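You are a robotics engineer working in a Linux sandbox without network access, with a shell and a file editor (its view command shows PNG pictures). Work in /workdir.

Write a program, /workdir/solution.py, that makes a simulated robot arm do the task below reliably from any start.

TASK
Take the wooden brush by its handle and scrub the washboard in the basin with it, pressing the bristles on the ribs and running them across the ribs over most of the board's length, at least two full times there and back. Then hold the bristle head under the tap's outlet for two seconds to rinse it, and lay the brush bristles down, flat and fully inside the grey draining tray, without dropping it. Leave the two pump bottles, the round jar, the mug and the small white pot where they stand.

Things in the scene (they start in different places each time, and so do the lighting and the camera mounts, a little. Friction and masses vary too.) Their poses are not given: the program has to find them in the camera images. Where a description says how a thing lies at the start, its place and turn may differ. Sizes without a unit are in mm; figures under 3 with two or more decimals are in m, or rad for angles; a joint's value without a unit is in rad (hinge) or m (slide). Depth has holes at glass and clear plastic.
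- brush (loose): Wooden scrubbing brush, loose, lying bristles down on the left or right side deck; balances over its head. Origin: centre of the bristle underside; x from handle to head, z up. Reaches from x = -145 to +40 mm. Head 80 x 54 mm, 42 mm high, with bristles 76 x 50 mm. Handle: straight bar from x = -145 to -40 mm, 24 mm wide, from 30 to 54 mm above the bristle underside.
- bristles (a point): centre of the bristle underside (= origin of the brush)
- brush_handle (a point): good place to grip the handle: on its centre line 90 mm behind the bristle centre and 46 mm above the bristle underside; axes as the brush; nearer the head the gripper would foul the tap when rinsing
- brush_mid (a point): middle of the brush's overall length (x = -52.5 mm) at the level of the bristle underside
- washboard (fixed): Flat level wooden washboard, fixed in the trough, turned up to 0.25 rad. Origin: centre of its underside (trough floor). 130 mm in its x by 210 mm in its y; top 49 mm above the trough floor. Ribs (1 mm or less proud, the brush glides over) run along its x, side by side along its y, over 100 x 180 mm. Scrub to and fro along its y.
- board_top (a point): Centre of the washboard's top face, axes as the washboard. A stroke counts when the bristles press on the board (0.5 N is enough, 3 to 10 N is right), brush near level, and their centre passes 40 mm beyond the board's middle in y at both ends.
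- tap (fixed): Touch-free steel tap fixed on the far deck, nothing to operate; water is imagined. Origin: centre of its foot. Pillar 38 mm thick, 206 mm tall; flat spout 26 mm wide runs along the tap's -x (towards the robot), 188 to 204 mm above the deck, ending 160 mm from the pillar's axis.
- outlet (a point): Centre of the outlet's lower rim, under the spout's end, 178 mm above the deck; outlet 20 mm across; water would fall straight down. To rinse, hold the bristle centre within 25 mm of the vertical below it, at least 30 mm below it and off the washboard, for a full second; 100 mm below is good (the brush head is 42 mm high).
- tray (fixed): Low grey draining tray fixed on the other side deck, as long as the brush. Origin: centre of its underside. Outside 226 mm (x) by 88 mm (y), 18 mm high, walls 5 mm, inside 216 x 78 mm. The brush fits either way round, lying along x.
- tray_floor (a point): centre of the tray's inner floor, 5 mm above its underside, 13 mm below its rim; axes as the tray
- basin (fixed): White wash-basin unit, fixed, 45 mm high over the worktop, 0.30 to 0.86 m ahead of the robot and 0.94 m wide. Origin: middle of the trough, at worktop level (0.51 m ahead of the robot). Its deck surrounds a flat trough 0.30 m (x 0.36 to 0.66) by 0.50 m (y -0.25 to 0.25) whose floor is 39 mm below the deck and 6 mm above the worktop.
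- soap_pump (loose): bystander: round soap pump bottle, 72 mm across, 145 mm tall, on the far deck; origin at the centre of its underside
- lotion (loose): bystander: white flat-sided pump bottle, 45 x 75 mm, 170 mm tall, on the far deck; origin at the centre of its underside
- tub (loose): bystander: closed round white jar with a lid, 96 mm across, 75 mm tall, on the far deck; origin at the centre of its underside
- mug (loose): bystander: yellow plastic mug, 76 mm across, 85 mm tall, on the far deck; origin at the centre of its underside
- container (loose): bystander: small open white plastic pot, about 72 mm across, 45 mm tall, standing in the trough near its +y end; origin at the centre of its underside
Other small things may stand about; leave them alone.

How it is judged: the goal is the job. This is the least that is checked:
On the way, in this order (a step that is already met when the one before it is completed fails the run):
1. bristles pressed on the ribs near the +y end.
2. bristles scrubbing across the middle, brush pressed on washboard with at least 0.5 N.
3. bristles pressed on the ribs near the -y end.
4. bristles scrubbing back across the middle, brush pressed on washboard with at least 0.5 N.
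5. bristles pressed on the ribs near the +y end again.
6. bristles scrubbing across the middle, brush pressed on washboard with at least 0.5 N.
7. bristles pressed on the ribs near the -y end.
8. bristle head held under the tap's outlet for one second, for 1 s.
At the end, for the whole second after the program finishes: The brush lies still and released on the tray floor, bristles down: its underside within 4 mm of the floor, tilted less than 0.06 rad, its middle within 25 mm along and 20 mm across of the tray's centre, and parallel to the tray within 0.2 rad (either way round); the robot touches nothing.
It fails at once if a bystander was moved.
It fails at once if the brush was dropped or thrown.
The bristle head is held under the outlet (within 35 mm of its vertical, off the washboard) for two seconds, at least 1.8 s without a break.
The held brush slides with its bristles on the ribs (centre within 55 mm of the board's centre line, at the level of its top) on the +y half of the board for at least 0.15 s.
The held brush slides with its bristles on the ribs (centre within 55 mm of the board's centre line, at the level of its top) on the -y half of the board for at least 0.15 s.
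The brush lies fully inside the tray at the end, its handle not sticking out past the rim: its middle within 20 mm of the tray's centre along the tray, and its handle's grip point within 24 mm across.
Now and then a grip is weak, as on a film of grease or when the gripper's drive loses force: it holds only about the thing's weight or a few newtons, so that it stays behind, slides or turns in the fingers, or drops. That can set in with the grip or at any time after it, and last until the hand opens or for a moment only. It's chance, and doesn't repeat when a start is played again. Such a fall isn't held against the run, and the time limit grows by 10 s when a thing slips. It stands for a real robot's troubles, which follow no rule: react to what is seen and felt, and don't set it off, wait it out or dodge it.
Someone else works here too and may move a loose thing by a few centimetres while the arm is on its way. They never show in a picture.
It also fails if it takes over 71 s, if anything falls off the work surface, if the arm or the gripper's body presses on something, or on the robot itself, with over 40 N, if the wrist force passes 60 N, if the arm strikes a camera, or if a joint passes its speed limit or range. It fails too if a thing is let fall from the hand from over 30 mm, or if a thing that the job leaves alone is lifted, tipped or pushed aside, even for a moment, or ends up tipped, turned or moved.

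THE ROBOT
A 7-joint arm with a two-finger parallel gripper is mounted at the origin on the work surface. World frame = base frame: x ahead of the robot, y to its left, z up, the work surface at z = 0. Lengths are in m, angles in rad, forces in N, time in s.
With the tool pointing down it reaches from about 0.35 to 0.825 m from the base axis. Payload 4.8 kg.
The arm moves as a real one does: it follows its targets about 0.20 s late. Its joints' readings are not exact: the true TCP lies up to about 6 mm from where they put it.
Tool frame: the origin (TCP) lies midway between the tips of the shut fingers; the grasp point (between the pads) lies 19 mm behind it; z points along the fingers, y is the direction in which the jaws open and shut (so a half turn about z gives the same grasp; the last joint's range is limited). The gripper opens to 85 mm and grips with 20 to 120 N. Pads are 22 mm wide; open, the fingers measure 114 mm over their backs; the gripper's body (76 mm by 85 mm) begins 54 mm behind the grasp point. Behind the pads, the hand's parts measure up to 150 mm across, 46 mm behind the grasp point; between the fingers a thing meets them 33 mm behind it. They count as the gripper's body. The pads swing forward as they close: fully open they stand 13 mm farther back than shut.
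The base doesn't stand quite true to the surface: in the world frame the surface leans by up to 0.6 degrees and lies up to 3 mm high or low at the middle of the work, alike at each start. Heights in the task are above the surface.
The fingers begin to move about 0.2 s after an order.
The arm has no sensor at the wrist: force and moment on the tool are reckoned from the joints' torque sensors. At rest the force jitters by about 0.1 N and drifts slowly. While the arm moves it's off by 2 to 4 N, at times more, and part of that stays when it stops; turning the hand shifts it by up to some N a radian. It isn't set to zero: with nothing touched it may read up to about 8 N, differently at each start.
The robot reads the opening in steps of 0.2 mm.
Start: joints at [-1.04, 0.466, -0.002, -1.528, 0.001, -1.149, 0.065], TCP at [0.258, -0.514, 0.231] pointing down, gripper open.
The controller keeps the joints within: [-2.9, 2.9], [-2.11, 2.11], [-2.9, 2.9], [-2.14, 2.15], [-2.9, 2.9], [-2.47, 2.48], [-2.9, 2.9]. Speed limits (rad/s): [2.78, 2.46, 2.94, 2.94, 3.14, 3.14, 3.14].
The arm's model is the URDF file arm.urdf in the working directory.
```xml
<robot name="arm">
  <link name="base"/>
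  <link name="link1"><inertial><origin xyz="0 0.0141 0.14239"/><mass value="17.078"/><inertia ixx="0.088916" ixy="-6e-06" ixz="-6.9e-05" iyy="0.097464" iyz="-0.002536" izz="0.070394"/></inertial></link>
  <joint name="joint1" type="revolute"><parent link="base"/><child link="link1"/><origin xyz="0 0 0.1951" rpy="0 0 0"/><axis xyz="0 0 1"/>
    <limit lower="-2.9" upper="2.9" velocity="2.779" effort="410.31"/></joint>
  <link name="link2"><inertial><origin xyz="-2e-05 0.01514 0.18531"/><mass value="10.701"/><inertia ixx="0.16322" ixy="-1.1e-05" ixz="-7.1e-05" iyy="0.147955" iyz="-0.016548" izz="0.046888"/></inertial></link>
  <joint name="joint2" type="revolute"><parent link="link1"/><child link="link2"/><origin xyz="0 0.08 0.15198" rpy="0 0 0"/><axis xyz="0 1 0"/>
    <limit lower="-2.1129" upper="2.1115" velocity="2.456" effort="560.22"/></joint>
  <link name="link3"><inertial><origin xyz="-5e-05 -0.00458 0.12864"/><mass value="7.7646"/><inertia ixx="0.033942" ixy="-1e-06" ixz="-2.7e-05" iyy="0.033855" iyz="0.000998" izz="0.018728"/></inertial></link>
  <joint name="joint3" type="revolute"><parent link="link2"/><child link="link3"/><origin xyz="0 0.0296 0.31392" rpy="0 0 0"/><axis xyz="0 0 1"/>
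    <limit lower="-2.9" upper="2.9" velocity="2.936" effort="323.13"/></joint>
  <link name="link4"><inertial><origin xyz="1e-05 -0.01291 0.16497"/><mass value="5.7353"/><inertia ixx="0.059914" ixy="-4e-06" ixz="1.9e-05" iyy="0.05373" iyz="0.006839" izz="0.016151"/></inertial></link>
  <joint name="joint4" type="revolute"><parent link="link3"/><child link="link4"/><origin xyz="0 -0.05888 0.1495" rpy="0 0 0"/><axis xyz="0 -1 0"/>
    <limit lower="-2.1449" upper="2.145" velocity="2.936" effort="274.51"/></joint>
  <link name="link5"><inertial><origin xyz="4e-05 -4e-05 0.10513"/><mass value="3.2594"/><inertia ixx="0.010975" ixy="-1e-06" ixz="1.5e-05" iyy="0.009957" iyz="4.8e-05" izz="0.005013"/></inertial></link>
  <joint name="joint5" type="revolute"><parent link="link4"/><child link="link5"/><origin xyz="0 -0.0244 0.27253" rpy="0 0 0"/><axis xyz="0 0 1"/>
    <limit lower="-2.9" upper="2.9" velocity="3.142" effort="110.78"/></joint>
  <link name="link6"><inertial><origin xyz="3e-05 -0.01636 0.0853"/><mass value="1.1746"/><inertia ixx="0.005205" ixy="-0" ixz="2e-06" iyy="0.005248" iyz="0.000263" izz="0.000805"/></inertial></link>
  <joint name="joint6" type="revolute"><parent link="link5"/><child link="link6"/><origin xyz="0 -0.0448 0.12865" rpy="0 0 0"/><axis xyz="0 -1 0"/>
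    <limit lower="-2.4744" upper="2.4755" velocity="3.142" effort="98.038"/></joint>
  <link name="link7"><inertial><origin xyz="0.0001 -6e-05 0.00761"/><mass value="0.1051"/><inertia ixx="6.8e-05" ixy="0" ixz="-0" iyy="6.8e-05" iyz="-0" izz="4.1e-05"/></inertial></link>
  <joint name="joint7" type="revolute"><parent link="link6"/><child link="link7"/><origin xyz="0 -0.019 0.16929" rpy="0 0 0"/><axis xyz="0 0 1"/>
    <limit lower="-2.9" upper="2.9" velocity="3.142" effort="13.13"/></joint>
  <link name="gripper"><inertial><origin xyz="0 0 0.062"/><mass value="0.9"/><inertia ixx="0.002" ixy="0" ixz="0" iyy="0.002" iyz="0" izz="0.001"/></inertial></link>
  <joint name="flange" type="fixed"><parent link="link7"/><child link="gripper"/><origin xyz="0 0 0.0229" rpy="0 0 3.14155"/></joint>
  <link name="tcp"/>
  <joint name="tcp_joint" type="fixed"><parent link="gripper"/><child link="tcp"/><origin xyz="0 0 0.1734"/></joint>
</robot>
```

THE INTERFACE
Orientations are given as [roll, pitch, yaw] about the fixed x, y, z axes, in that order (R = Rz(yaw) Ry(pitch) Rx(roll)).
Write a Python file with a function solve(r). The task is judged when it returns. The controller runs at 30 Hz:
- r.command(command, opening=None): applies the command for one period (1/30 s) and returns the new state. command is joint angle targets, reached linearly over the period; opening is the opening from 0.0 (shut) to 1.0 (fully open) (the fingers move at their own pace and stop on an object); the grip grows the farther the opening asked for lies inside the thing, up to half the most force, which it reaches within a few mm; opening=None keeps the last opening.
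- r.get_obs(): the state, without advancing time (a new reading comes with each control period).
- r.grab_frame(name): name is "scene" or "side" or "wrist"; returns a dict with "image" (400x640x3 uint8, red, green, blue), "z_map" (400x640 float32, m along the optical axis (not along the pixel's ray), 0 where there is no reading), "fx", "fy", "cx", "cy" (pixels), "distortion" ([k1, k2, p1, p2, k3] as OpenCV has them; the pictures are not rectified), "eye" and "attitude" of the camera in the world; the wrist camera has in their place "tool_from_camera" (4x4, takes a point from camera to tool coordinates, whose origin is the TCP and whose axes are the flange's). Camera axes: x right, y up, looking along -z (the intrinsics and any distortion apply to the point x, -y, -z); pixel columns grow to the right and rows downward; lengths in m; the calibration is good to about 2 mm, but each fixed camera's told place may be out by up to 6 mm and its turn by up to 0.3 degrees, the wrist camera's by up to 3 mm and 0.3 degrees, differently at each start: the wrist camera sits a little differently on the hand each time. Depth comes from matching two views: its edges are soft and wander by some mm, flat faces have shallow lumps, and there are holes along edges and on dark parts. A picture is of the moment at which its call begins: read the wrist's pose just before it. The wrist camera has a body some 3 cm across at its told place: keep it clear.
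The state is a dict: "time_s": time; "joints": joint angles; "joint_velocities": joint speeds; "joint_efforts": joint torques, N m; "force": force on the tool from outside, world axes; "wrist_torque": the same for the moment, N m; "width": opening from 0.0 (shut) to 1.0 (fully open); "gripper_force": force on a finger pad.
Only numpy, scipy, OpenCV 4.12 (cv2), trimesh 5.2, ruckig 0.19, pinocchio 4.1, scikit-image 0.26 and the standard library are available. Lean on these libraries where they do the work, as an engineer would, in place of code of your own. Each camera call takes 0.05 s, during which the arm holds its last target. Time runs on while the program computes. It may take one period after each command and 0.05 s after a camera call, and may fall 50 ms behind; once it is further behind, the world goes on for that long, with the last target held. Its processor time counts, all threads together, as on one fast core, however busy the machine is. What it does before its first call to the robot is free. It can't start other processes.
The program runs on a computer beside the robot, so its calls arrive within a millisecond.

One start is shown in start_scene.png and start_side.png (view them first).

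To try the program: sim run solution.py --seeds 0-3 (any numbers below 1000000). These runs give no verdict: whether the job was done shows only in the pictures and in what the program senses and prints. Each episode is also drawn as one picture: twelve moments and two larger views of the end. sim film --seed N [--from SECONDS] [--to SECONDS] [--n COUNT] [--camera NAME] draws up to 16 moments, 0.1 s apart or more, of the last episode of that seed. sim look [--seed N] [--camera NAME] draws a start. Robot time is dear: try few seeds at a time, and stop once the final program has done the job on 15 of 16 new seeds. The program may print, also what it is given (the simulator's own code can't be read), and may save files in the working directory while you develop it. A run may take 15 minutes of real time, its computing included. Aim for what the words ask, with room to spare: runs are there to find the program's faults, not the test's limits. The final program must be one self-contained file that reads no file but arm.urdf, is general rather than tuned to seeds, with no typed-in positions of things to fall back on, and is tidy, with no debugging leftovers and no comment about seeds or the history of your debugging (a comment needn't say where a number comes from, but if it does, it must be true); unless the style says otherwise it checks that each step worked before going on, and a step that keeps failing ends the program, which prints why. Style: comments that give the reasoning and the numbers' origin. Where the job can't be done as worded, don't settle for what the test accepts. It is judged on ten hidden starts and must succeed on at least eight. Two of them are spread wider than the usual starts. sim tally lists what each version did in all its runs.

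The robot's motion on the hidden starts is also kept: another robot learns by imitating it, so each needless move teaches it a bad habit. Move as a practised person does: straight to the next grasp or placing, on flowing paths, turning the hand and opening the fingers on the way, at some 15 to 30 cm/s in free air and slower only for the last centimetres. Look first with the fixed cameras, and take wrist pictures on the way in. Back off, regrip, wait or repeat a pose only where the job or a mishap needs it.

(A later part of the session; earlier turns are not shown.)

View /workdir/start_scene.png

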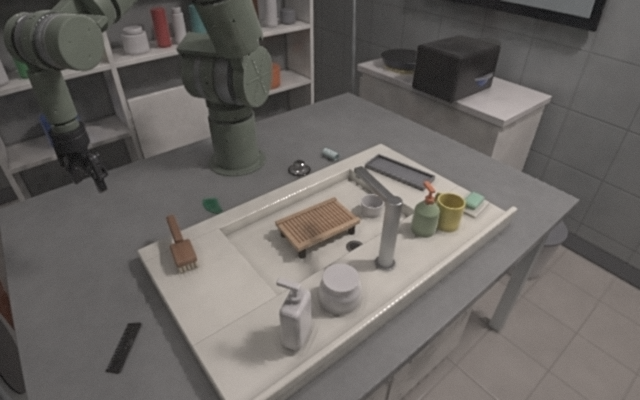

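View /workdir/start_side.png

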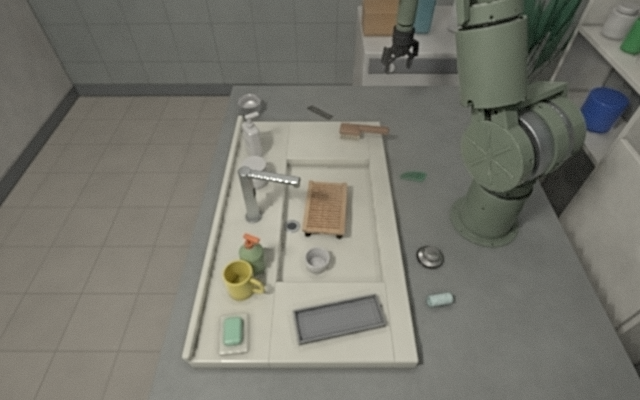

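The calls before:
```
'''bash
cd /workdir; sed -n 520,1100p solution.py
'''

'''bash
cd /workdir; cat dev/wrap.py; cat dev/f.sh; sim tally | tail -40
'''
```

```text
    def scale(self, point):
        """A function that reads the upward force on a point of the hand, counted from now.

        The readings' error shifts with every move, so call this in the last free moments. The
        force and the moment (which is about the flange) err differently, so both are used.
        """
        zero = np.mean(self.wrenches, axis=0)
        lever = self.hand[:3, :3] @ (point - [0, 0, FLANGE_ABOVE_PADS])
        moment = np.cross(lever, [0, 0, 1])
        weights = np.r_[0, 0, 1, moment / (moment @ moment)] / 2
        return lambda: weights @ ((self.wrenches[-1] + self.wrenches[-2]) / 2 - zero)

    def joints_for(self, place):
        """Newton steps on six joints from the last target; joint 3 is the path's elbow swivel."""
        goal = pin.SE3(pose(place[:3], place[3:6]) @ HAND_TO_TOOL)
        joints, limits = self.target.copy(), self.model.upperPositionLimit

        def solve_with(fixed, angle):
            joints[fixed], free = angle, np.arange(7) != fixed
            for _ in range(10):
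                error = pin.log6(self.tool_at(joints).actInv(goal)).vector
                if np.linalg.norm(error) < 1e-5:
                    break
                J = pin.computeFrameJacobian(self.model, self.data, joints, self.tcp)[:, free]
                joints[free] += np.linalg.solve(J.T @ J + 1e-5 * np.eye(6), J.T @ error)
            return np.linalg.norm(error)

        miss = solve_with(2, place[6])
        if joints[3] < 0.03 - limits[3]:        # the elbow is nearly folded: swivel further instead
            miss = solve_with(3, 0.03 - limits[3])
        if miss > 1e-3 or np.any(abs(joints) > limits - 0.01):
            raise Failure("the path leaves the arm's reach")
        return joints

    def step(self, shift=(0.0, 0.0, 0.0), load=0.0):
        """One control period along the path, which is shifted first; load is the felt force."""
        self.path.start[:3] += shift
        last, joints = self.target, self.joints_for(self.path.at(self.path.now + DT))
        # The path's clock slows down where a joint would pass half of its speed limit.
        haste = max(1.0, np.max(abs(joints - last) / (0.5 * DT * self.model.velocityLimit)))
        self.path.now += DT / haste
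        self.target = self.joints_for(self.path.at(self.path.now)) if haste > 1 else joints
        before = np.linalg.norm(self.state["force"] - self.rest_force)
        self.state = self.robot.command(self.target + self.lead.offsets(self.target - last, load),
                                        self.opening)
        self.wrenches.append(self.wrench)
        # Only a force that has just passed the limit stops the arm, so that it can back away.
        if before <= BUMP_FORCE < np.linalg.norm(self.state["force"] - self.rest_force):
            raise Mishap("the hand bumped into something")
        if self.watch_grip and not self.grips_firmly():
            raise Mishap("the grip gave way")

    def run(self, until=0.0):
        """Follow the path until only so many seconds of it remain."""
        while self.path.remaining > until + 1e-6:
            self.step()

    def run_for(self, seconds):
        for _ in range(round(seconds / DT)):
            self.step()

    def halt(self):
        """Drop the rest of the path and stay where the hand is now, not where it was sent."""
        sent = self.path.at(self.path.now)
        self.path = Path(sent)
        self.path.start[:3] += np.clip(self.hand[:3, 3] - sent[:3], -0.004, 0.004)

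    def look(self):
        self.state = self.robot.get_obs()
        hand = self.hand
        return View(self.robot.grab_frame("wrist"), hand)


# ------------------------------------------ The job ------------------------------------------

class Job:
    def __init__(self, robot):
        self.robot, self.arm = robot, Arm(robot)
        self.deck = None                        # plane z = deck . (x, y, 1)
        self.board = self.tray = None           # centres of the board's top and the tray's floor
        self.outlet = None                      # on the deck, under the outlet
        self.brush = self.home = None           # where the brush lies, and where it lay at first
        self.spout = self.bystanders = None     # each (points as a tree, room to keep from them)
        self.grip = None                        # the hand's intended pose in the brush's frame
        self.held = None                        # the brush's seen pose in the hand's frame
        self.scrub_x = None                     # the strokes' line in the board's frame
        self.marks_passed, self.rinsed = 0, False

    def run(self):
        """Work through the steps; after a mishap, go on from the first that is not yet done."""
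        mishaps = []
        while True:
            try:
                if self.grip is None:
                    self.survey()
                elif self.recover():
                    return
                if self.held is None:
                    self.pick()
                    if not self.sits_well(self.held):
                        raise Mishap("the brush could only be taken askew")
                if self.marks_passed < len(MARKS):
                    self.scrub()
                if not self.rinsed:
                    self.rinse()
                self.lay()
                return
            except Mishap as mishap:
                mishaps.append(str(mishap))
                print(f"{self.arm.state['time_s']:.1f} s: {mishap}")
                if len(mishaps) > MAX_MISHAPS or mishaps[-3:] == [str(mishap)] * 3:
                    raise Failure(f"{mishap}, and trying again does not help") from mishap

    # ---- Looking and planning ----

    def on_deck(self, x, y, yaw, h):
        return pose((x, y, self.deck @ [x, y, 1] + h), (0, 0, yaw))

    def at_height(self, brush, h):
        return self.on_deck(*brush[:2, 3], rpy_of(brush)[2], h)

    def fixed_views(self):
        views = [View(self.robot.grab_frame(name)) for name in ("scene", "side")]
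        for view in views:
            view.fit_deck()
        return views

    def levelled(self, view, step, wood_only=False):
        """A fixed view's points, moved from its own deck plane to the common one."""
        points = view.points(step, wood_only)
        points[:, 2] = view.height(points) + points[:, :2] @ self.deck[:2] + self.deck[2]
        return points

    def loose_wood(self, points):
        """Wood points less those of the board; the wood of a brush standing on it is higher."""
        local = apply(inv(self.board), points)
        return points[(box_distance(local[:, :2], BOARD_SIZE / 2) > 0.014) | (local[:, 2] > 0.014)]

    def brush_in_fixed_views(self, views, free):
        """The views disagree by up to 1 cm, so the one that shows more of the brush decides."""
        clusters = []
        for view in views:
            wood = self.loose_wood(self.levelled(view, 1, wood_only=True))
            # On or near the basin, and lower than the soap bottle's orange pump.
            near = box_distance(wood[:, :2] - [np.mean(BASIN_X), 0],
                                np.array([np.ptp(BASIN_X) / 2, BASIN_HALF_Y])) < 0.12
            clusters.append(largest_cluster(
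                wood[near & (wood[:, 2] > 0.01) & (wood[:, 2] < DECK_Z + 0.095)]))
        for wood in sorted(clusters, key=len, reverse=True):
            brush = fit_brush(wood, brush_guesses(wood), free, 0.003)
            if brush is not None:
                return brush
        return None

    def brush_in_wrist_view(self, view, expected, reach):
        """The lying brush, if it is seen within reach of where it is expected."""
        wood = self.loose_wood(view.points(2, wood_only=True))
        near = brush_distance(apply(inv(expected), wood)) < reach
        wood = largest_cluster(wood[near & (wood[:, 2] < DECK_Z + OUTLET_H - 0.03)])
        brush = fit_brush(wood, chain([expected], brush_guesses(wood)), range(6), 0.0015)
        if brush is not None and tilt(brush) < 0.05:                # it lies flat; the rest is noise
            brush = pose(apply(brush, BRUSH_GRIP), (0, 0, rpy_of(brush)[2])) @ pose(-BRUSH_GRIP)
        return brush

    def survey(self):
        views = self.fixed_views()
        self.deck = np.mean([view.deck for view in views], axis=0)
        self.board = self.on_deck(*find_board(views), BOARD_TOP_H)
        self.brush = self.brush_in_fixed_views(views, [0, 1, 2, 5])
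        if self.brush is None:
            raise Mishap("the brush was not found")
        self.tray = self.on_deck(*find_tray(views, -np.sign(self.brush[1, 3])), TRAY_FLOOR_H)
        tap = self.on_deck(*find_tap(views), 0.0)
        self.outlet = tap @ pose((-OUTLET_REACH, 0, 0))

        # The thin spout is blurred in the depth pictures, so its known shape stands in for it.
        spout = np.stack(np.meshgrid(np.linspace(-SPOUT_LENGTH, 0, 20),
                                     np.linspace(-0.5, 0.5, 3) * SPOUT_WIDTH,
                                     (OUTLET_H, *SPOUT_H)), -1).reshape(-1, 3)
        # Whatever else stands tall on the basin is a bystander; the arm starts beside the basin.
        points = np.vstack([self.levelled(view, 2) for view in views])
        h = points[:, 2] - DECK_Z
        points = points[(h > 0.035) & (h < 0.18) & (points[:, 0] > TROUGH_X[0] + 0.04)
                        & (points[:, 0] < BASIN_X[1]) & (abs(points[:, 1]) < BASIN_HALF_Y)]
        by_tap = apply(inv(tap), points)
        points = points[(brush_distance(apply(inv(self.brush), points)) > 0.025)
                        & ((abs(by_tap[:, 1]) > 0.07) | (by_tap[:, 0] > -0.04))]
        neighbours = cKDTree(points).query(points, k=5)[0][:, -1]
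        points = points[neighbours < 0.015]                         # lone points are depth noise
        self.spout = cKDTree(apply(tap, spout)), TAP_ROOM
        self.bystanders = cKDTree(points), BYSTANDER_ROOM
        self.plan_grip()

    def plan_grip(self):
        """Lean the hand back on the handle as far as its camera needs to clear the spout.

        While scrubbing the camera is level with the spout and nearly over the bristles. A board
        near the tap is also scrubbed towards its near edge: the ribs are 24 mm wider than the
        bristles. The least lean, 7 degrees, brings the whole head into the camera's view.
        """
        options = []
        for share in np.linspace(0, 1, 13):
            lean, self.scrub_x = 0.12 + share * (MAX_LEAN - 0.12), -0.004 - share * 0.012
            grip = pose(BRUSH_GRIP, (0, -lean, 0))
            brushes = ([self.on_board(y, 0.0) for y in np.linspace(-1, 1, 7) * STROKE_END]
                       + [self.on_board(STROKE_END, height) for height in (0.03, 0.06, 0.09)])
            crowded = self.crowding(np.array(brushes) @ grip, HAND_BALLS, [self.spout]).max()
            options.append((crowded + 0.005 * share, self.scrub_x, grip))
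        _, self.scrub_x, self.grip = min(options, key=lambda option: option[0])

    def on_board(self, y, height):
        """The brush's scrubbing pose, its toe so high above the board."""
        return pitched(self.board @ pose((self.scrub_x, y, height)), TOE_DOWN, BRUSH_TOE)

    def crowding(self, hands, balls, obstacles):
        """For each hand pose, by how much the balls intrude on the room kept from obstacles."""
        centres = np.einsum("nij,bj->nbi", hands[:, :3, :3], balls[:, :3]) + hands[:, None, :3, 3]
        worst = np.zeros(len(hands))
        for tree, room in obstacles:
            distance = tree.query(centres, distance_upper_bound=room + balls[:, 3].max())[0]
            worst = np.maximum(worst, (room + balls[:, 3] - distance).max(axis=1))
        return worst

    def travel(self, hand, speed=TRAVEL_SPEED, swivel=0.0):
        """Add the way to a hand pose: straight, or bent round obstacles and the arm's own base."""
        balls = HAND_BALLS
        if self.held is not None:
            balls = np.vstack([balls, np.c_[apply(self.held, HEAD_BALLS[:, :3]), HEAD_BALLS[:, 3]]])
        start = self.arm.path.goal
        change = np.r_[hand[:3, 3], rpy_of(hand)] - start[:6]
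        # Nearer the base than about 0.42 m the elbow has to swing out (see swivel_needed).
        least_radius = min(0.42 + 0.1 * min(start[6], swivel), np.hypot(*start[:2]),
                           np.hypot(*hand[:2, 3])) - 0.02

        def way(share, aside):
            path = copy.deepcopy(self.arm.path)
            if aside:
                via = start[:6] + share * change
                path.add(pose(via[:3] + [aside, 0, 0], via[3:]), speed, swivel=share * swivel)
            path.add(hand, speed, swivel=swivel)
            places = path.at(path.now + np.arange(0, path.remaining, 0.08))
            hands = np.tile(np.eye(4), (len(places), 1, 1))
            hands[:, :3, :3] = Rotation.from_euler("xyz", places[:, 3:6]).as_matrix()
            hands[:, :3, 3] = places[:, :3]
            wrists = hands[:, :2, 3] + WRIST_ABOVE_PADS * hands[:, :2, 2]
            intrusion = np.max([self.crowding(hands, balls, [self.spout, self.bystanders]),
                                least_radius - np.hypot(*places[:, :2].T),
                                3 * (LEAST_WRIST_RADIUS - np.hypot(*wrists.T))], axis=0)
            # Intruding by 1 cm for a quarter of a second is worth a detour of 0.2 s.
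            return path.remaining + 700 * np.sum(intrusion ** 2), intrusion.max(), path

        ways = [way(0, 0)]
        if ways[0][1] > 0.003:
            ways += [way(share, aside) for share in (0.15, 0.35, 0.5, 0.65, 0.85)
                     for aside in (-0.12, -0.08, -0.05, -0.025, 0.05, 0.1)]
        self.arm.path = min(ways, key=lambda found: found[0])[2]

    # ---- Holding the brush ----

    def see_held(self, view):
        """The brush's pose in the hand; the pads leave it free only to slide and to pitch."""
        wood = apply(inv(view.hand), self.loose_wood(view.points(2, wood_only=True)))
        # Under the tap the steel outlet mirrors the wood, 45 mm above the pads.
        wood = wood[(abs(wood[:, 1]) < 0.04) & (wood[:, 2] < 0.03)
                    & (np.linalg.norm(wood, axis=1) < 0.17)]
        guesses = [pose((0, 0, 0), (0, droop, 0)) @ self.held for droop in (0, 0.4, 0.8, 1.3)]
        return fit_brush(wood, guesses, [0, 1, 2, 4], 0.0015)

    def sits_well(self, held):
        """A firmly held brush does not droop, though pressing may turn it up by TOE_DOWN."""
        return (held is not None and -TOE_DOWN - 0.035 < self.droop(held) < 0.07
                and np.all(abs(inv(held)[:3, 3] - BRUSH_GRIP) < [0.015, 0.008, 0.008]))

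    def droop(self, held):
        return rpy_of(held @ self.grip)[1]

    def check_hold(self):
        """Take a wrist picture, see that the brush is still well held, and return the picture."""
        view = self.arm.look()
        held = self.see_held(view)
        if not self.sits_well(held):
            raise Mishap("the brush slipped in the fingers")
        self.held = held
        return view

    def hand_for(self, brush):
        return brush @ inv(self.held)

    def carry(self, until):
        """Follow the path until so much of it remains, with a look at the brush on a long way."""
        if self.arm.path.remaining - until > 1.2:
            self.arm.run((self.arm.path.remaining + until) / 2)
            self.check_hold()
        self.arm.run(until)

    def ground_under(self, points):
        """The height of the washboard, deck or trough floor under each point, or just beside it."""
        on_board = box_distance(apply(inv(self.board), points)[:, :2], BOARD_SIZE / 2) < 0.008
        in_trough = box_distance(points[:, :2] - [np.mean(TROUGH_X), 0],
                                 np.array([np.ptp(TROUGH_X) / 2, TROUGH_HALF_Y])) < -0.008
        level = self.board[2, 3] - BOARD_TOP_H + (points - self.board[:3, 3])[:, :2] @ self.deck[:2]
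        return level + np.where(on_board, BOARD_TOP_H, np.where(in_trough, TROUGH_FLOOR_H, 0.0))

    def grasp_pose(self):
        """The hand on the handle as planned, or as nearly so as a fallen brush allows.

        Its handle may rest on the board or lie under the spout. The fingertips must stay off the
        ground, and the camera off the spout all the way down and up again.
        """
        roll, pitch, yaw = rpy_of(self.brush @ self.grip)
        if abs(roll) > 0.7 or abs(yaw) > 1.7:
            raise Failure("the brush has fallen over or turned round, and cannot be taken")
        # The outline of both fingertips, from shut to NARROW, with their 15 mm thickness.
        tips = np.array(list(product((-0.011, 0.011), np.linspace(-1, 1, 5) * (NARROW / 2 + 0.015),
                                     [-GRASP_BEHIND_TCP])))
        options = []
        for along, back in product((0.0, 0.025, -0.03), np.arange(0, 0.8, 0.15)):
            hand = pose(apply(self.brush, BRUSH_GRIP + [along, 0, 0]),
                        (roll, np.clip(min(pitch, 0.3) - back, -MAX_LEAN, 0.3), yaw))
            corners = apply(hand, tips)
            lift = max(0.0, (self.ground_under(corners) + 0.004 - corners[:, 2]).max())
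            hand = raised(hand, lift)
            column = np.array([raised(hand, dz) for dz in np.arange(0, 0.15, 0.015)])
            crowded = self.crowding(column, HAND_BALLS, [self.spout]).max()
            if not (options or lift or crowded):
                return hand
            # Up to 12 mm higher the pads still cover most of the handle's side.
            options.append((3 * crowded + 3 * max(lift - 0.012, 0) + 0.3 * lift
                            + 0.02 * back + 0.15 * abs(along), hand))
        return min(options, key=lambda option: option[0])[1]

    def pick(self):
        """Close the hand on the handle of the lying brush."""
        arm = self.arm
        hand = self.grasp_pose()
        if np.linalg.norm((arm.hand - hand)[:2, 3]) > 0.02:         # not already over the handle
            if np.linalg.norm((arm.hand - hand)[:3, 3]) < 0.06:
                arm.path.add(raised(arm.hand, 0.05), NEAR_SPEED)
            # From 70 mm up the fingertips clear the handle while the corner is rounded.
            self.travel(raised(hand, 0.07))
        arm.path.add(hand, NEAR_SPEED)
        # The brush may be moved at any time: look early, from above it, and just before closing.
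        for until in (1.3, 0.65, 0.1):
            if arm.path.remaining < until:
                continue
            arm.run(until)
            brush = self.brush_in_wrist_view(arm.look(), self.brush, 0.07)
            if brush is not None:
                self.brush = brush
                hand = self.grasp_pose()
                if np.linalg.norm(hand[:3, 3] - arm.path.goal[:3]) > 0.003 or until > 0.1:
                    arm.path.add(hand, NEAR_SPEED, ramp=0.25, at_once=True)
            elif until < 1:                     # at the first look it may not yet be in view
                raise Mishap("no upright brush is seen under the hand")
        if self.home is None:
            self.home = self.brush
        arm.run(0.1)                            # the fingers take 0.4 s or more to reach the handle
        arm.opening = 0.0
        self.held = inv(hand) @ self.brush
        for _ in range(round(1.2 / DT)):
            arm.step()
            if arm.grips_firmly():
                arm.step()
                arm.watch_grip = True
                return
        raise Mishap("the fingers did not take firm hold of the handle")

    def take_to(self, brush, swivel=0.0):
        """Lift the brush if it is low, see that it came along, and head for the given pose."""
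        arm = self.arm
        place = arm.path.goal
        now = pose(place[:3], place[3:6]) @ self.held
        lift = self.at_height(now, RINSE_H)[2, 3] - now[2, 3]
        if lift > 0.02:
            arm.path.add(raised(self.hand_for(now), lift), TRAVEL_SPEED)
        self.travel(self.hand_for(brush), swivel=swivel)
        if lift > 0.02:
            arm.run_for(0.55)                   # some 30 mm up, and not yet moving sideways
            self.check_hold()

    # ---- Scrubbing ----

    def scrub(self):
        arm = self.arm
        # One elbow swivel serves the whole stroke, so that joint 3 can rest while scrubbing.
        swivel = min(swivel_needed(self.hand_for(self.on_board(y, 0.0)))
                     for y in (STROKE_END, 0.0, -STROKE_END))
        self.take_to(self.on_board(STROKE_END, CARRY_H - BOARD_TOP_H), swivel)
        self.carry(until=RAMP)
        self.measure_board(self.check_hold())
        arm.path.add(self.hand_for(self.on_board(STROKE_END, 0.003)), NEAR_SPEED)
        arm.run()

        weigh = arm.scale(apply(self.held, BRUSH_TOE))
        lowest = arm.path.goal[2] - 0.018       # the gap, the toe's 8 mm of yield, and errors
        # A round trip that a mishap cut short is begun again.
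        self.marks_passed = max(self.marks_passed - 1, 0) // 4 * 4
        periods_at_mark = periods_light = 0

        def press(along=0.0):
            """One period of moving along the board, keeping up the force and ticking off marks."""
            nonlocal periods_at_mark, periods_light
            force = weigh()
            pressed = force > 2.5               # clear of the reading's noise
            if pressed and self.marks_passed < len(MARKS):
                y, mark = (inv(self.board) @ arm.hand @ self.held)[1, 3], MARKS[self.marks_passed]
                periods_at_mark += mark * y > END_ZONE if mark else abs(y) < MIDDLE_ZONE
                if periods_at_mark == 3:        # 0.1 s
                    self.marks_passed, periods_at_mark = self.marks_passed + 1, 0
            periods_light = 0 if pressed else periods_light + 1
            if periods_light == round(0.6 / DT) and along:          # too long for a sticking joint
                self.check_hold()
            if arm.path.goal[2] < lowest:
                raise Mishap("the brush gives way instead of pressing")
            rise = PRESS_GAIN * DT * np.clip(force - np.clip(force, *PRESS_BAND), -7, 7)
            arm.step(along * self.board[:3, 1] + [0, 0, rise], force)

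        at_start = self.marks_passed
        for _ in range(round(3.0 / DT)):
            if self.marks_passed == at_start:
                press()
        phases = np.linspace(0, 2 * np.pi, round(2 * STROKE_TIME / DT) + 1)
        for _ in range(4):                      # two round trips, and two to spare
            for along in np.diff(STROKE_END * np.cos(phases)):
                press(along)
            for _ in range(round(LAG / DT)):    # the arm may not yet have reached the last mark
                if self.marks_passed == len(MARKS) - 1:
                    press()
            if self.marks_passed == len(MARKS):
                return
        raise Mishap("the bristles keep losing touch with the board")

    def measure_board(self, view):
        """Correct the board's height from a wrist picture."""
        local = apply(inv(self.board), view.points(4, wood_only=True))
        top = local[(box_distance(local[:, :2], BOARD_SIZE / 2) < -0.02) & (abs(local[:, 2]) < 0.02)]
        if len(top) < 50:
            raise Mishap("the washboard is not where it was seen")
        self.board = raised(self.board, np.median(top[:, 2]))

    # ---- Rinsing and laying down ----

    def rinse(self):
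        arm = self.arm
        # Half way round from the board's heading to the tray's, so the hand turns as it goes.
        yaw = (rpy_of(self.board)[2] + rpy_of(self.tray)[2]) / 2
        target = self.on_deck(*self.outlet[:2, 3], yaw, RINSE_H)
        self.take_to(target)
        self.carry(until=0.0)
        since = arm.state["time_s"]
        while arm.state["time_s"] - since < RINSE_TIME - 0.1:
            arm.run_for(0.3)
            bristles = (self.check_hold().hand @ self.held)[:3, 3]
            if np.linalg.norm(bristles - target[:3, 3]) > 0.012:
                raise Mishap("the bristles are not under the outlet")
        self.rinsed = True

    def in_tray(self):
        return self.tray @ pose(-BRUSH_MID)

    def lay(self):
        arm = self.arm
        self.take_to(self.at_height(self.in_tray(), CARRY_H))
        # Look while the tray is still beside the brush; from above, the brush hides its rim.
        self.carry(until=0.6)
        for _ in range(4):
            tray = refine_tray(self.check_hold(), self.tray)
            if tray is not None:
                break
            arm.run_for(0.15)
        else:
            raise Mishap("the tray's rim was not seen")
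        self.tray = tray
        arm.path.add(self.hand_for(self.at_height(self.in_tray(), CARRY_H)), NEAR_SPEED,
                     at_once=True)
        # Half the scrubbing tilt softens the touch and leaves the heel only 2 mm to settle.
        flat = pitched(self.in_tray(), TOE_DOWN / 2, BRUSH_TOE)
        arm.path.add(self.hand_for(raised(flat, 0.005)), NEAR_SPEED)
        arm.run_for(0.3)                        # a last look while there is still time to stop
        self.check_hold()
        arm.run()
        weigh = arm.scale(apply(self.held, BRUSH_TOE))
        for _ in range(round(0.014 / 0.012 / DT)):                  # 14 mm at 12 mm/s
            arm.step((0, 0, -0.012 * DT))
            if weigh() > 2.5:
                break
        else:
            raise Mishap("the bristles did not meet the tray's floor")
        self.release()
        if not self.lies_in_tray(self.withdraw()):
            raise Mishap("the brush does not lie right in the tray")

    def release(self):
        arm = self.arm
        self.brush = arm.hand @ self.held
        arm.watch_grip, arm.opening, self.held = False, NARROW / FULL_OPENING, None
        for _ in range(round(1.0 / DT)):
            arm.step()
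            if arm.width > HANDLE_WIDTH + 0.008:
                return
        raise Mishap("the fingers did not open")

    def withdraw(self):
        """Rise clear of the brush and take a picture of it from there."""
        arm = self.arm
        place = arm.path.goal
        arm.path.add(raised(pose(place[:3], place[3:6]), 0.08), TRAVEL_SPEED)
        arm.run()
        return arm.look()

    def lies_in_tray(self, view):
        """True if the brush is flat on the tray's floor with its handle inside the rim."""
        brush, tray = self.brush_in_wrist_view(view, self.brush, 0.07), refine_tray(view, self.tray)
        if brush is None:
            return False
        self.brush, self.tray = brush, self.tray if tray is None else tray
        local = inv(self.tray) @ brush
        # The brush is 31 mm shorter than the tray inside; on the rim it would be 13 mm high.
        return (tilt(local) < 0.08 and abs(local[2, 3]) < 0.007
                and abs(apply(local, BRUSH_MID)[0]) < 0.016
                and abs(apply(local, BRUSH_GRIP)[1]) < 0.02)

    # ---- Mending a mishap ----

    def recover(self):
        """Get back to a well held brush, or to a known lying one; true if that ends the job."""
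        arm = self.arm
        arm.watch_grip = False
        arm.halt()
        arm.run_for(LAG)
        if self.held is not None and arm.has_handle():
            self.look_at_slipped()
            if arm.grips_firmly() and self.sits_well(self.held):
                arm.watch_grip = True
                return False
            self.put_down()
            self.release()
            if np.linalg.norm((self.brush - self.in_tray())[:2, 3]) > 0.03:
                # The open hand is still around the handle and can take it again from here.
                arm.run_for(LAG)
                brush = self.brush_in_wrist_view(arm.look(), self.brush, 0.07)
                if brush is not None:
                    self.brush = brush
                    return False
        elif self.held is not None:
            self.release()
        self.search()
        return self.rinsed and self.lies_in_tray(arm.look())

    def look_at_slipped(self):
        """A brush that is felt but not seen hangs straight down, hidden by the fingers."""
        held = self.see_held(self.arm.look())
        self.held = pose((0, 0, 0), (0, 1.35, 0)) @ inv(self.grip) if held is None else held

    def put_down(self):
        """Stand a brush that has turned in the fingers on the nearest flat place."""
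        arm = self.arm
        here = pose(arm.hand[:3, 3], (0, 0, rpy_of(arm.hand)[2])) @ pose(-BRUSH_GRIP)   # if level
        x, y = (inv(self.board) @ here)[:2, 3]
        on_board = self.board @ pose((np.clip(x, -0.025, self.scrub_x),
                                      np.clip(y, -STROKE_END, STROKE_END), 0))
        spot = min([on_board, self.home] + [self.in_tray()] * self.rinsed,
                   key=lambda T: np.linalg.norm((T - here)[:2, 3]))

        def hand_with(angle):
            """The hand, upright as ever, when the brush stands at an angle on its lowest edge."""
            edge = BRUSH_TOE if angle > 0 else -BRUSH_TOE
            return pose(apply(pitched(spot, angle, edge), inv(self.held)[:3, 3]),
                        rpy_of(spot @ self.grip))

        if np.linalg.norm((spot - here)[:2, 3]) > 0.03 or self.droop(self.held) > 0.8:
            # High enough for a head that swings right down on the way: its toe is 136 mm away.
            above = hand_with(self.droop(self.held))
            above[2, 3] = spot[2, 3] + 0.155
            if above[2, 3] > arm.hand[2, 3]:
                arm.path.add(raised(arm.hand, above[2, 3] - arm.hand[2, 3]), NEAR_SPEED)
            self.travel(above, NEAR_SPEED)
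            arm.run()
            if not arm.has_handle():
                return
            self.look_at_slipped()
```

```text

# ======== development wrapper ========
import pickle, os, time, traceback
np.set_printoptions(precision=4, suppress=True, linewidth=170)
class Rec:
    def __init__(s,r):s.r=r;s.log=[];s.frames=[];s.marks=[];s.hook=None;s.tg=[]
    def get_obs(s):return s.fake(s.r.get_obs())
    spoof=False
    def fake(s,o):return dict(o,gripper_force=60.) if s.spoof and o['width']>.2 else o
    def command(s,q,opening=None):
        if s.hook:opening=s.hook(s,opening)
        o=s.r.command(q,opening);s.true=o;s.tg.append(o['gripper_force']);o=s.fake(o);s.log.append((np.array(q),opening,o));return o
    def grab_frame(s,n):
        o=s.r.get_obs();f=s.r.grab_frame(n);s.frames.append((n,o,f));return f
HOOK=None
def solve(r):
    R=Rec(r);j=Job(R);R.job=j;R.hook=HOOK;R.phase=None;info=[]
    now=lambda:j.arm.state['time_s']
    def spy(name):
        f=getattr(j,name)
        def g(*a,**k):
            R.marks.append((name,now(),len(R.log)));R.phase=(name,now())
            try:out=f(*a,**k)
            finally:R.marks.append(('/'+name,now(),len(R.log)))
            if name=='measure_board':info.append('board z %.4f'%j.board[2,3])
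            if name=='stroke' and not out:info.append('BAD STROKE')
            if name=='pick':info.append('brush %s %s lean %.2f'%(j.brush[:3,3],rpy_of(j.brush),rpy_of(j.grip)[1]))
            if name=='survey':info.append('fixed brush %s %.2f tray %s %.2f board %s outlet %s'%(j.brush[:3,3],rpy_of(j.brush)[2],j.tray[:3,3],rpy_of(j.tray)[2],j.board[:3,3],j.outlet[:2,3]))
            if name=='release':info.append('release: brush in tray frame %s'%(inv(j.tray)@j.brush@pose(BRUSH_MID))[:3,3])
            if name=='lies_in_tray':
                l=inv(j.tray)@j.brush@pose(BRUSH_MID);info.append('tray %s %.2f  final %s %s %s'%(j.tray[:3,3],rpy_of(j.tray)[2],l[:3,3],rpy_of(l),out))
            return out
        setattr(j,name,g)
    for n in'survey pick scrub rinse lay release recover put_down search measure_board lies_in_tray'.split():spy(n)
    sh=j.see_held;pit=[]
    def g(v):
        h=sh(v);pit.append('%.1f:'%now()+('None' if h is None else '%.3f'%rpy_of(inv(h))[1]));return h
    j.see_held=g
    loads=[];stp=j.arm.step
    def g2(shift=(0,0,0),load=0.):
        if np.hypot(*shift[:2])>0:
            if not loads:R.marks.append(('stroke',now(),len(R.log)))
            loads.append(load);R.marks.append(('/stroke',now(),len(R.log)))
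        stp(shift,load)
    j.arm.step=g2
    try:j.run();print('DONE %.1f'%now())
    except Failure as e:print('Stopped:',e)
    except BaseException:print(traceback.format_exc()[-400:])
    for i in info:print(i)
    print(' '.join(pit))
    fn='/workdir/data/run_%d.pkl'%(time.time()*1000%1e8);print(fn)
    M=R.marks;F=np.array([l[2]['force'][2] for l in R.log])
    if len(loads)>30:
        f=np.array(loads);print('felt while stroking: pct',np.percentile(f,[0,5,50,95,100]).round(1),'in 3-10: %.2f'%np.mean((f>3)&(f<10)),'strokes %.1f'%(len(f)*DT/STROKE_TIME))
    pickle.dump((R.log,R.frames,M),open(fn,'wb'))

def fault(phase,delay,force,spoof,dur=99):
    """weak grip from `delay` s into `phase` until the hand opens; force 0 lets the brush go"""
    st=dict(t0=None,over=False,w=23.6)
    def hook(R,op):
        t=R.job.arm.state['time_s']
        if st['t0'] is None and R.phase and R.phase[0]==phase and t-R.phase[1]>delay:st['t0']=t;print('%.1f FAULT'%t)
        if st['t0'] is None or st['over']:return op
        if op>.3 or t-st['t0']>dur:st['over']=True;R.spoof=False;return op
        R.spoof=spoof
        if force==0:return 30/85
        if t-st['t0']>.3:st['w']+=np.clip(R.true['gripper_force']-force,-3,3)*.004-(4 if R.true['gripper_force']==0 and t-st['t0']>.6 and max(R.tg[-8:])==0 else 0)
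        return max(st['w'],0)/85
    return hook
#!/bin/bash
# f.sh seed "fault(...)"
cd /workdir; (cat solution.py dev/wrap.py; echo "HOOK=$2") > dev/fault_$1.py; sim run dev/fault_$1.py --seeds $1 --film
versions 1-10: 23 runs
version 11, dev/fault_10.py: 1 runs, on seeds 10; peak wrist force 65 N, highest fall 0 mm, largest shift of a thing to be left alone 0 mm
version 12, dev/fault_7.py: 1 runs, on seeds 7; peak wrist force 21 N, highest fall 0 mm, largest shift of a thing to be left alone 0 mm
version 13, dev/fault_9.py: 1 runs, on seeds 9; peak wrist force 71 N, highest fall 47 mm, largest shift of a thing to be left alone 0 mm
version 14, dev/fault_5.py: 1 runs, on seeds 5; peak wrist force 9 N, highest fall 7 mm, largest shift of a thing to be left alone 0 mm
version 15, dev/fault_10.py: 1 runs, on seeds 10; peak wrist force 62 N, highest fall 0 mm, largest shift of a thing to be left alone 0 mm
version 16, dev/run.py: 6 runs, on seeds 20-25; peak wrist force 9 N, highest fall 0 mm, largest shift of a thing to be left alone 0 mm
version 17, dev/fault_11.py: 1 runs, on seeds 11; peak wrist force 20 N, highest fall 0 mm, largest shift of a thing to be left alone 0 mm
version 18, dev/fault_10.py: 1 runs, on seeds 10; peak wrist force 72 N, highest fall 0 mm, largest shift of a thing to be left alone 0 mm
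version 19, dev/fault_26.py: 1 runs, on seeds 26; peak wrist force 5 N, highest fall 68 mm, largest shift of a thing to be left alone 0 mm
version 20, dev/fault_11.py: 1 runs, on seeds 11; peak wrist force 16 N, highest fall 0 mm, largest shift of a thing to be left alone 0 mm
version 21, dev/fault_26.py: 1 runs, on seeds 26; peak wrist force 8 N, highest fall 0 mm, largest shift of a thing to be left alone 0 mm
version 22, dev/fault_10.py: 1 runs, on seeds 10; peak wrist force 22 N, highest fall 5 mm, largest shift of a thing to be left alone 0 mm
The program as it stands hasn't run.
```

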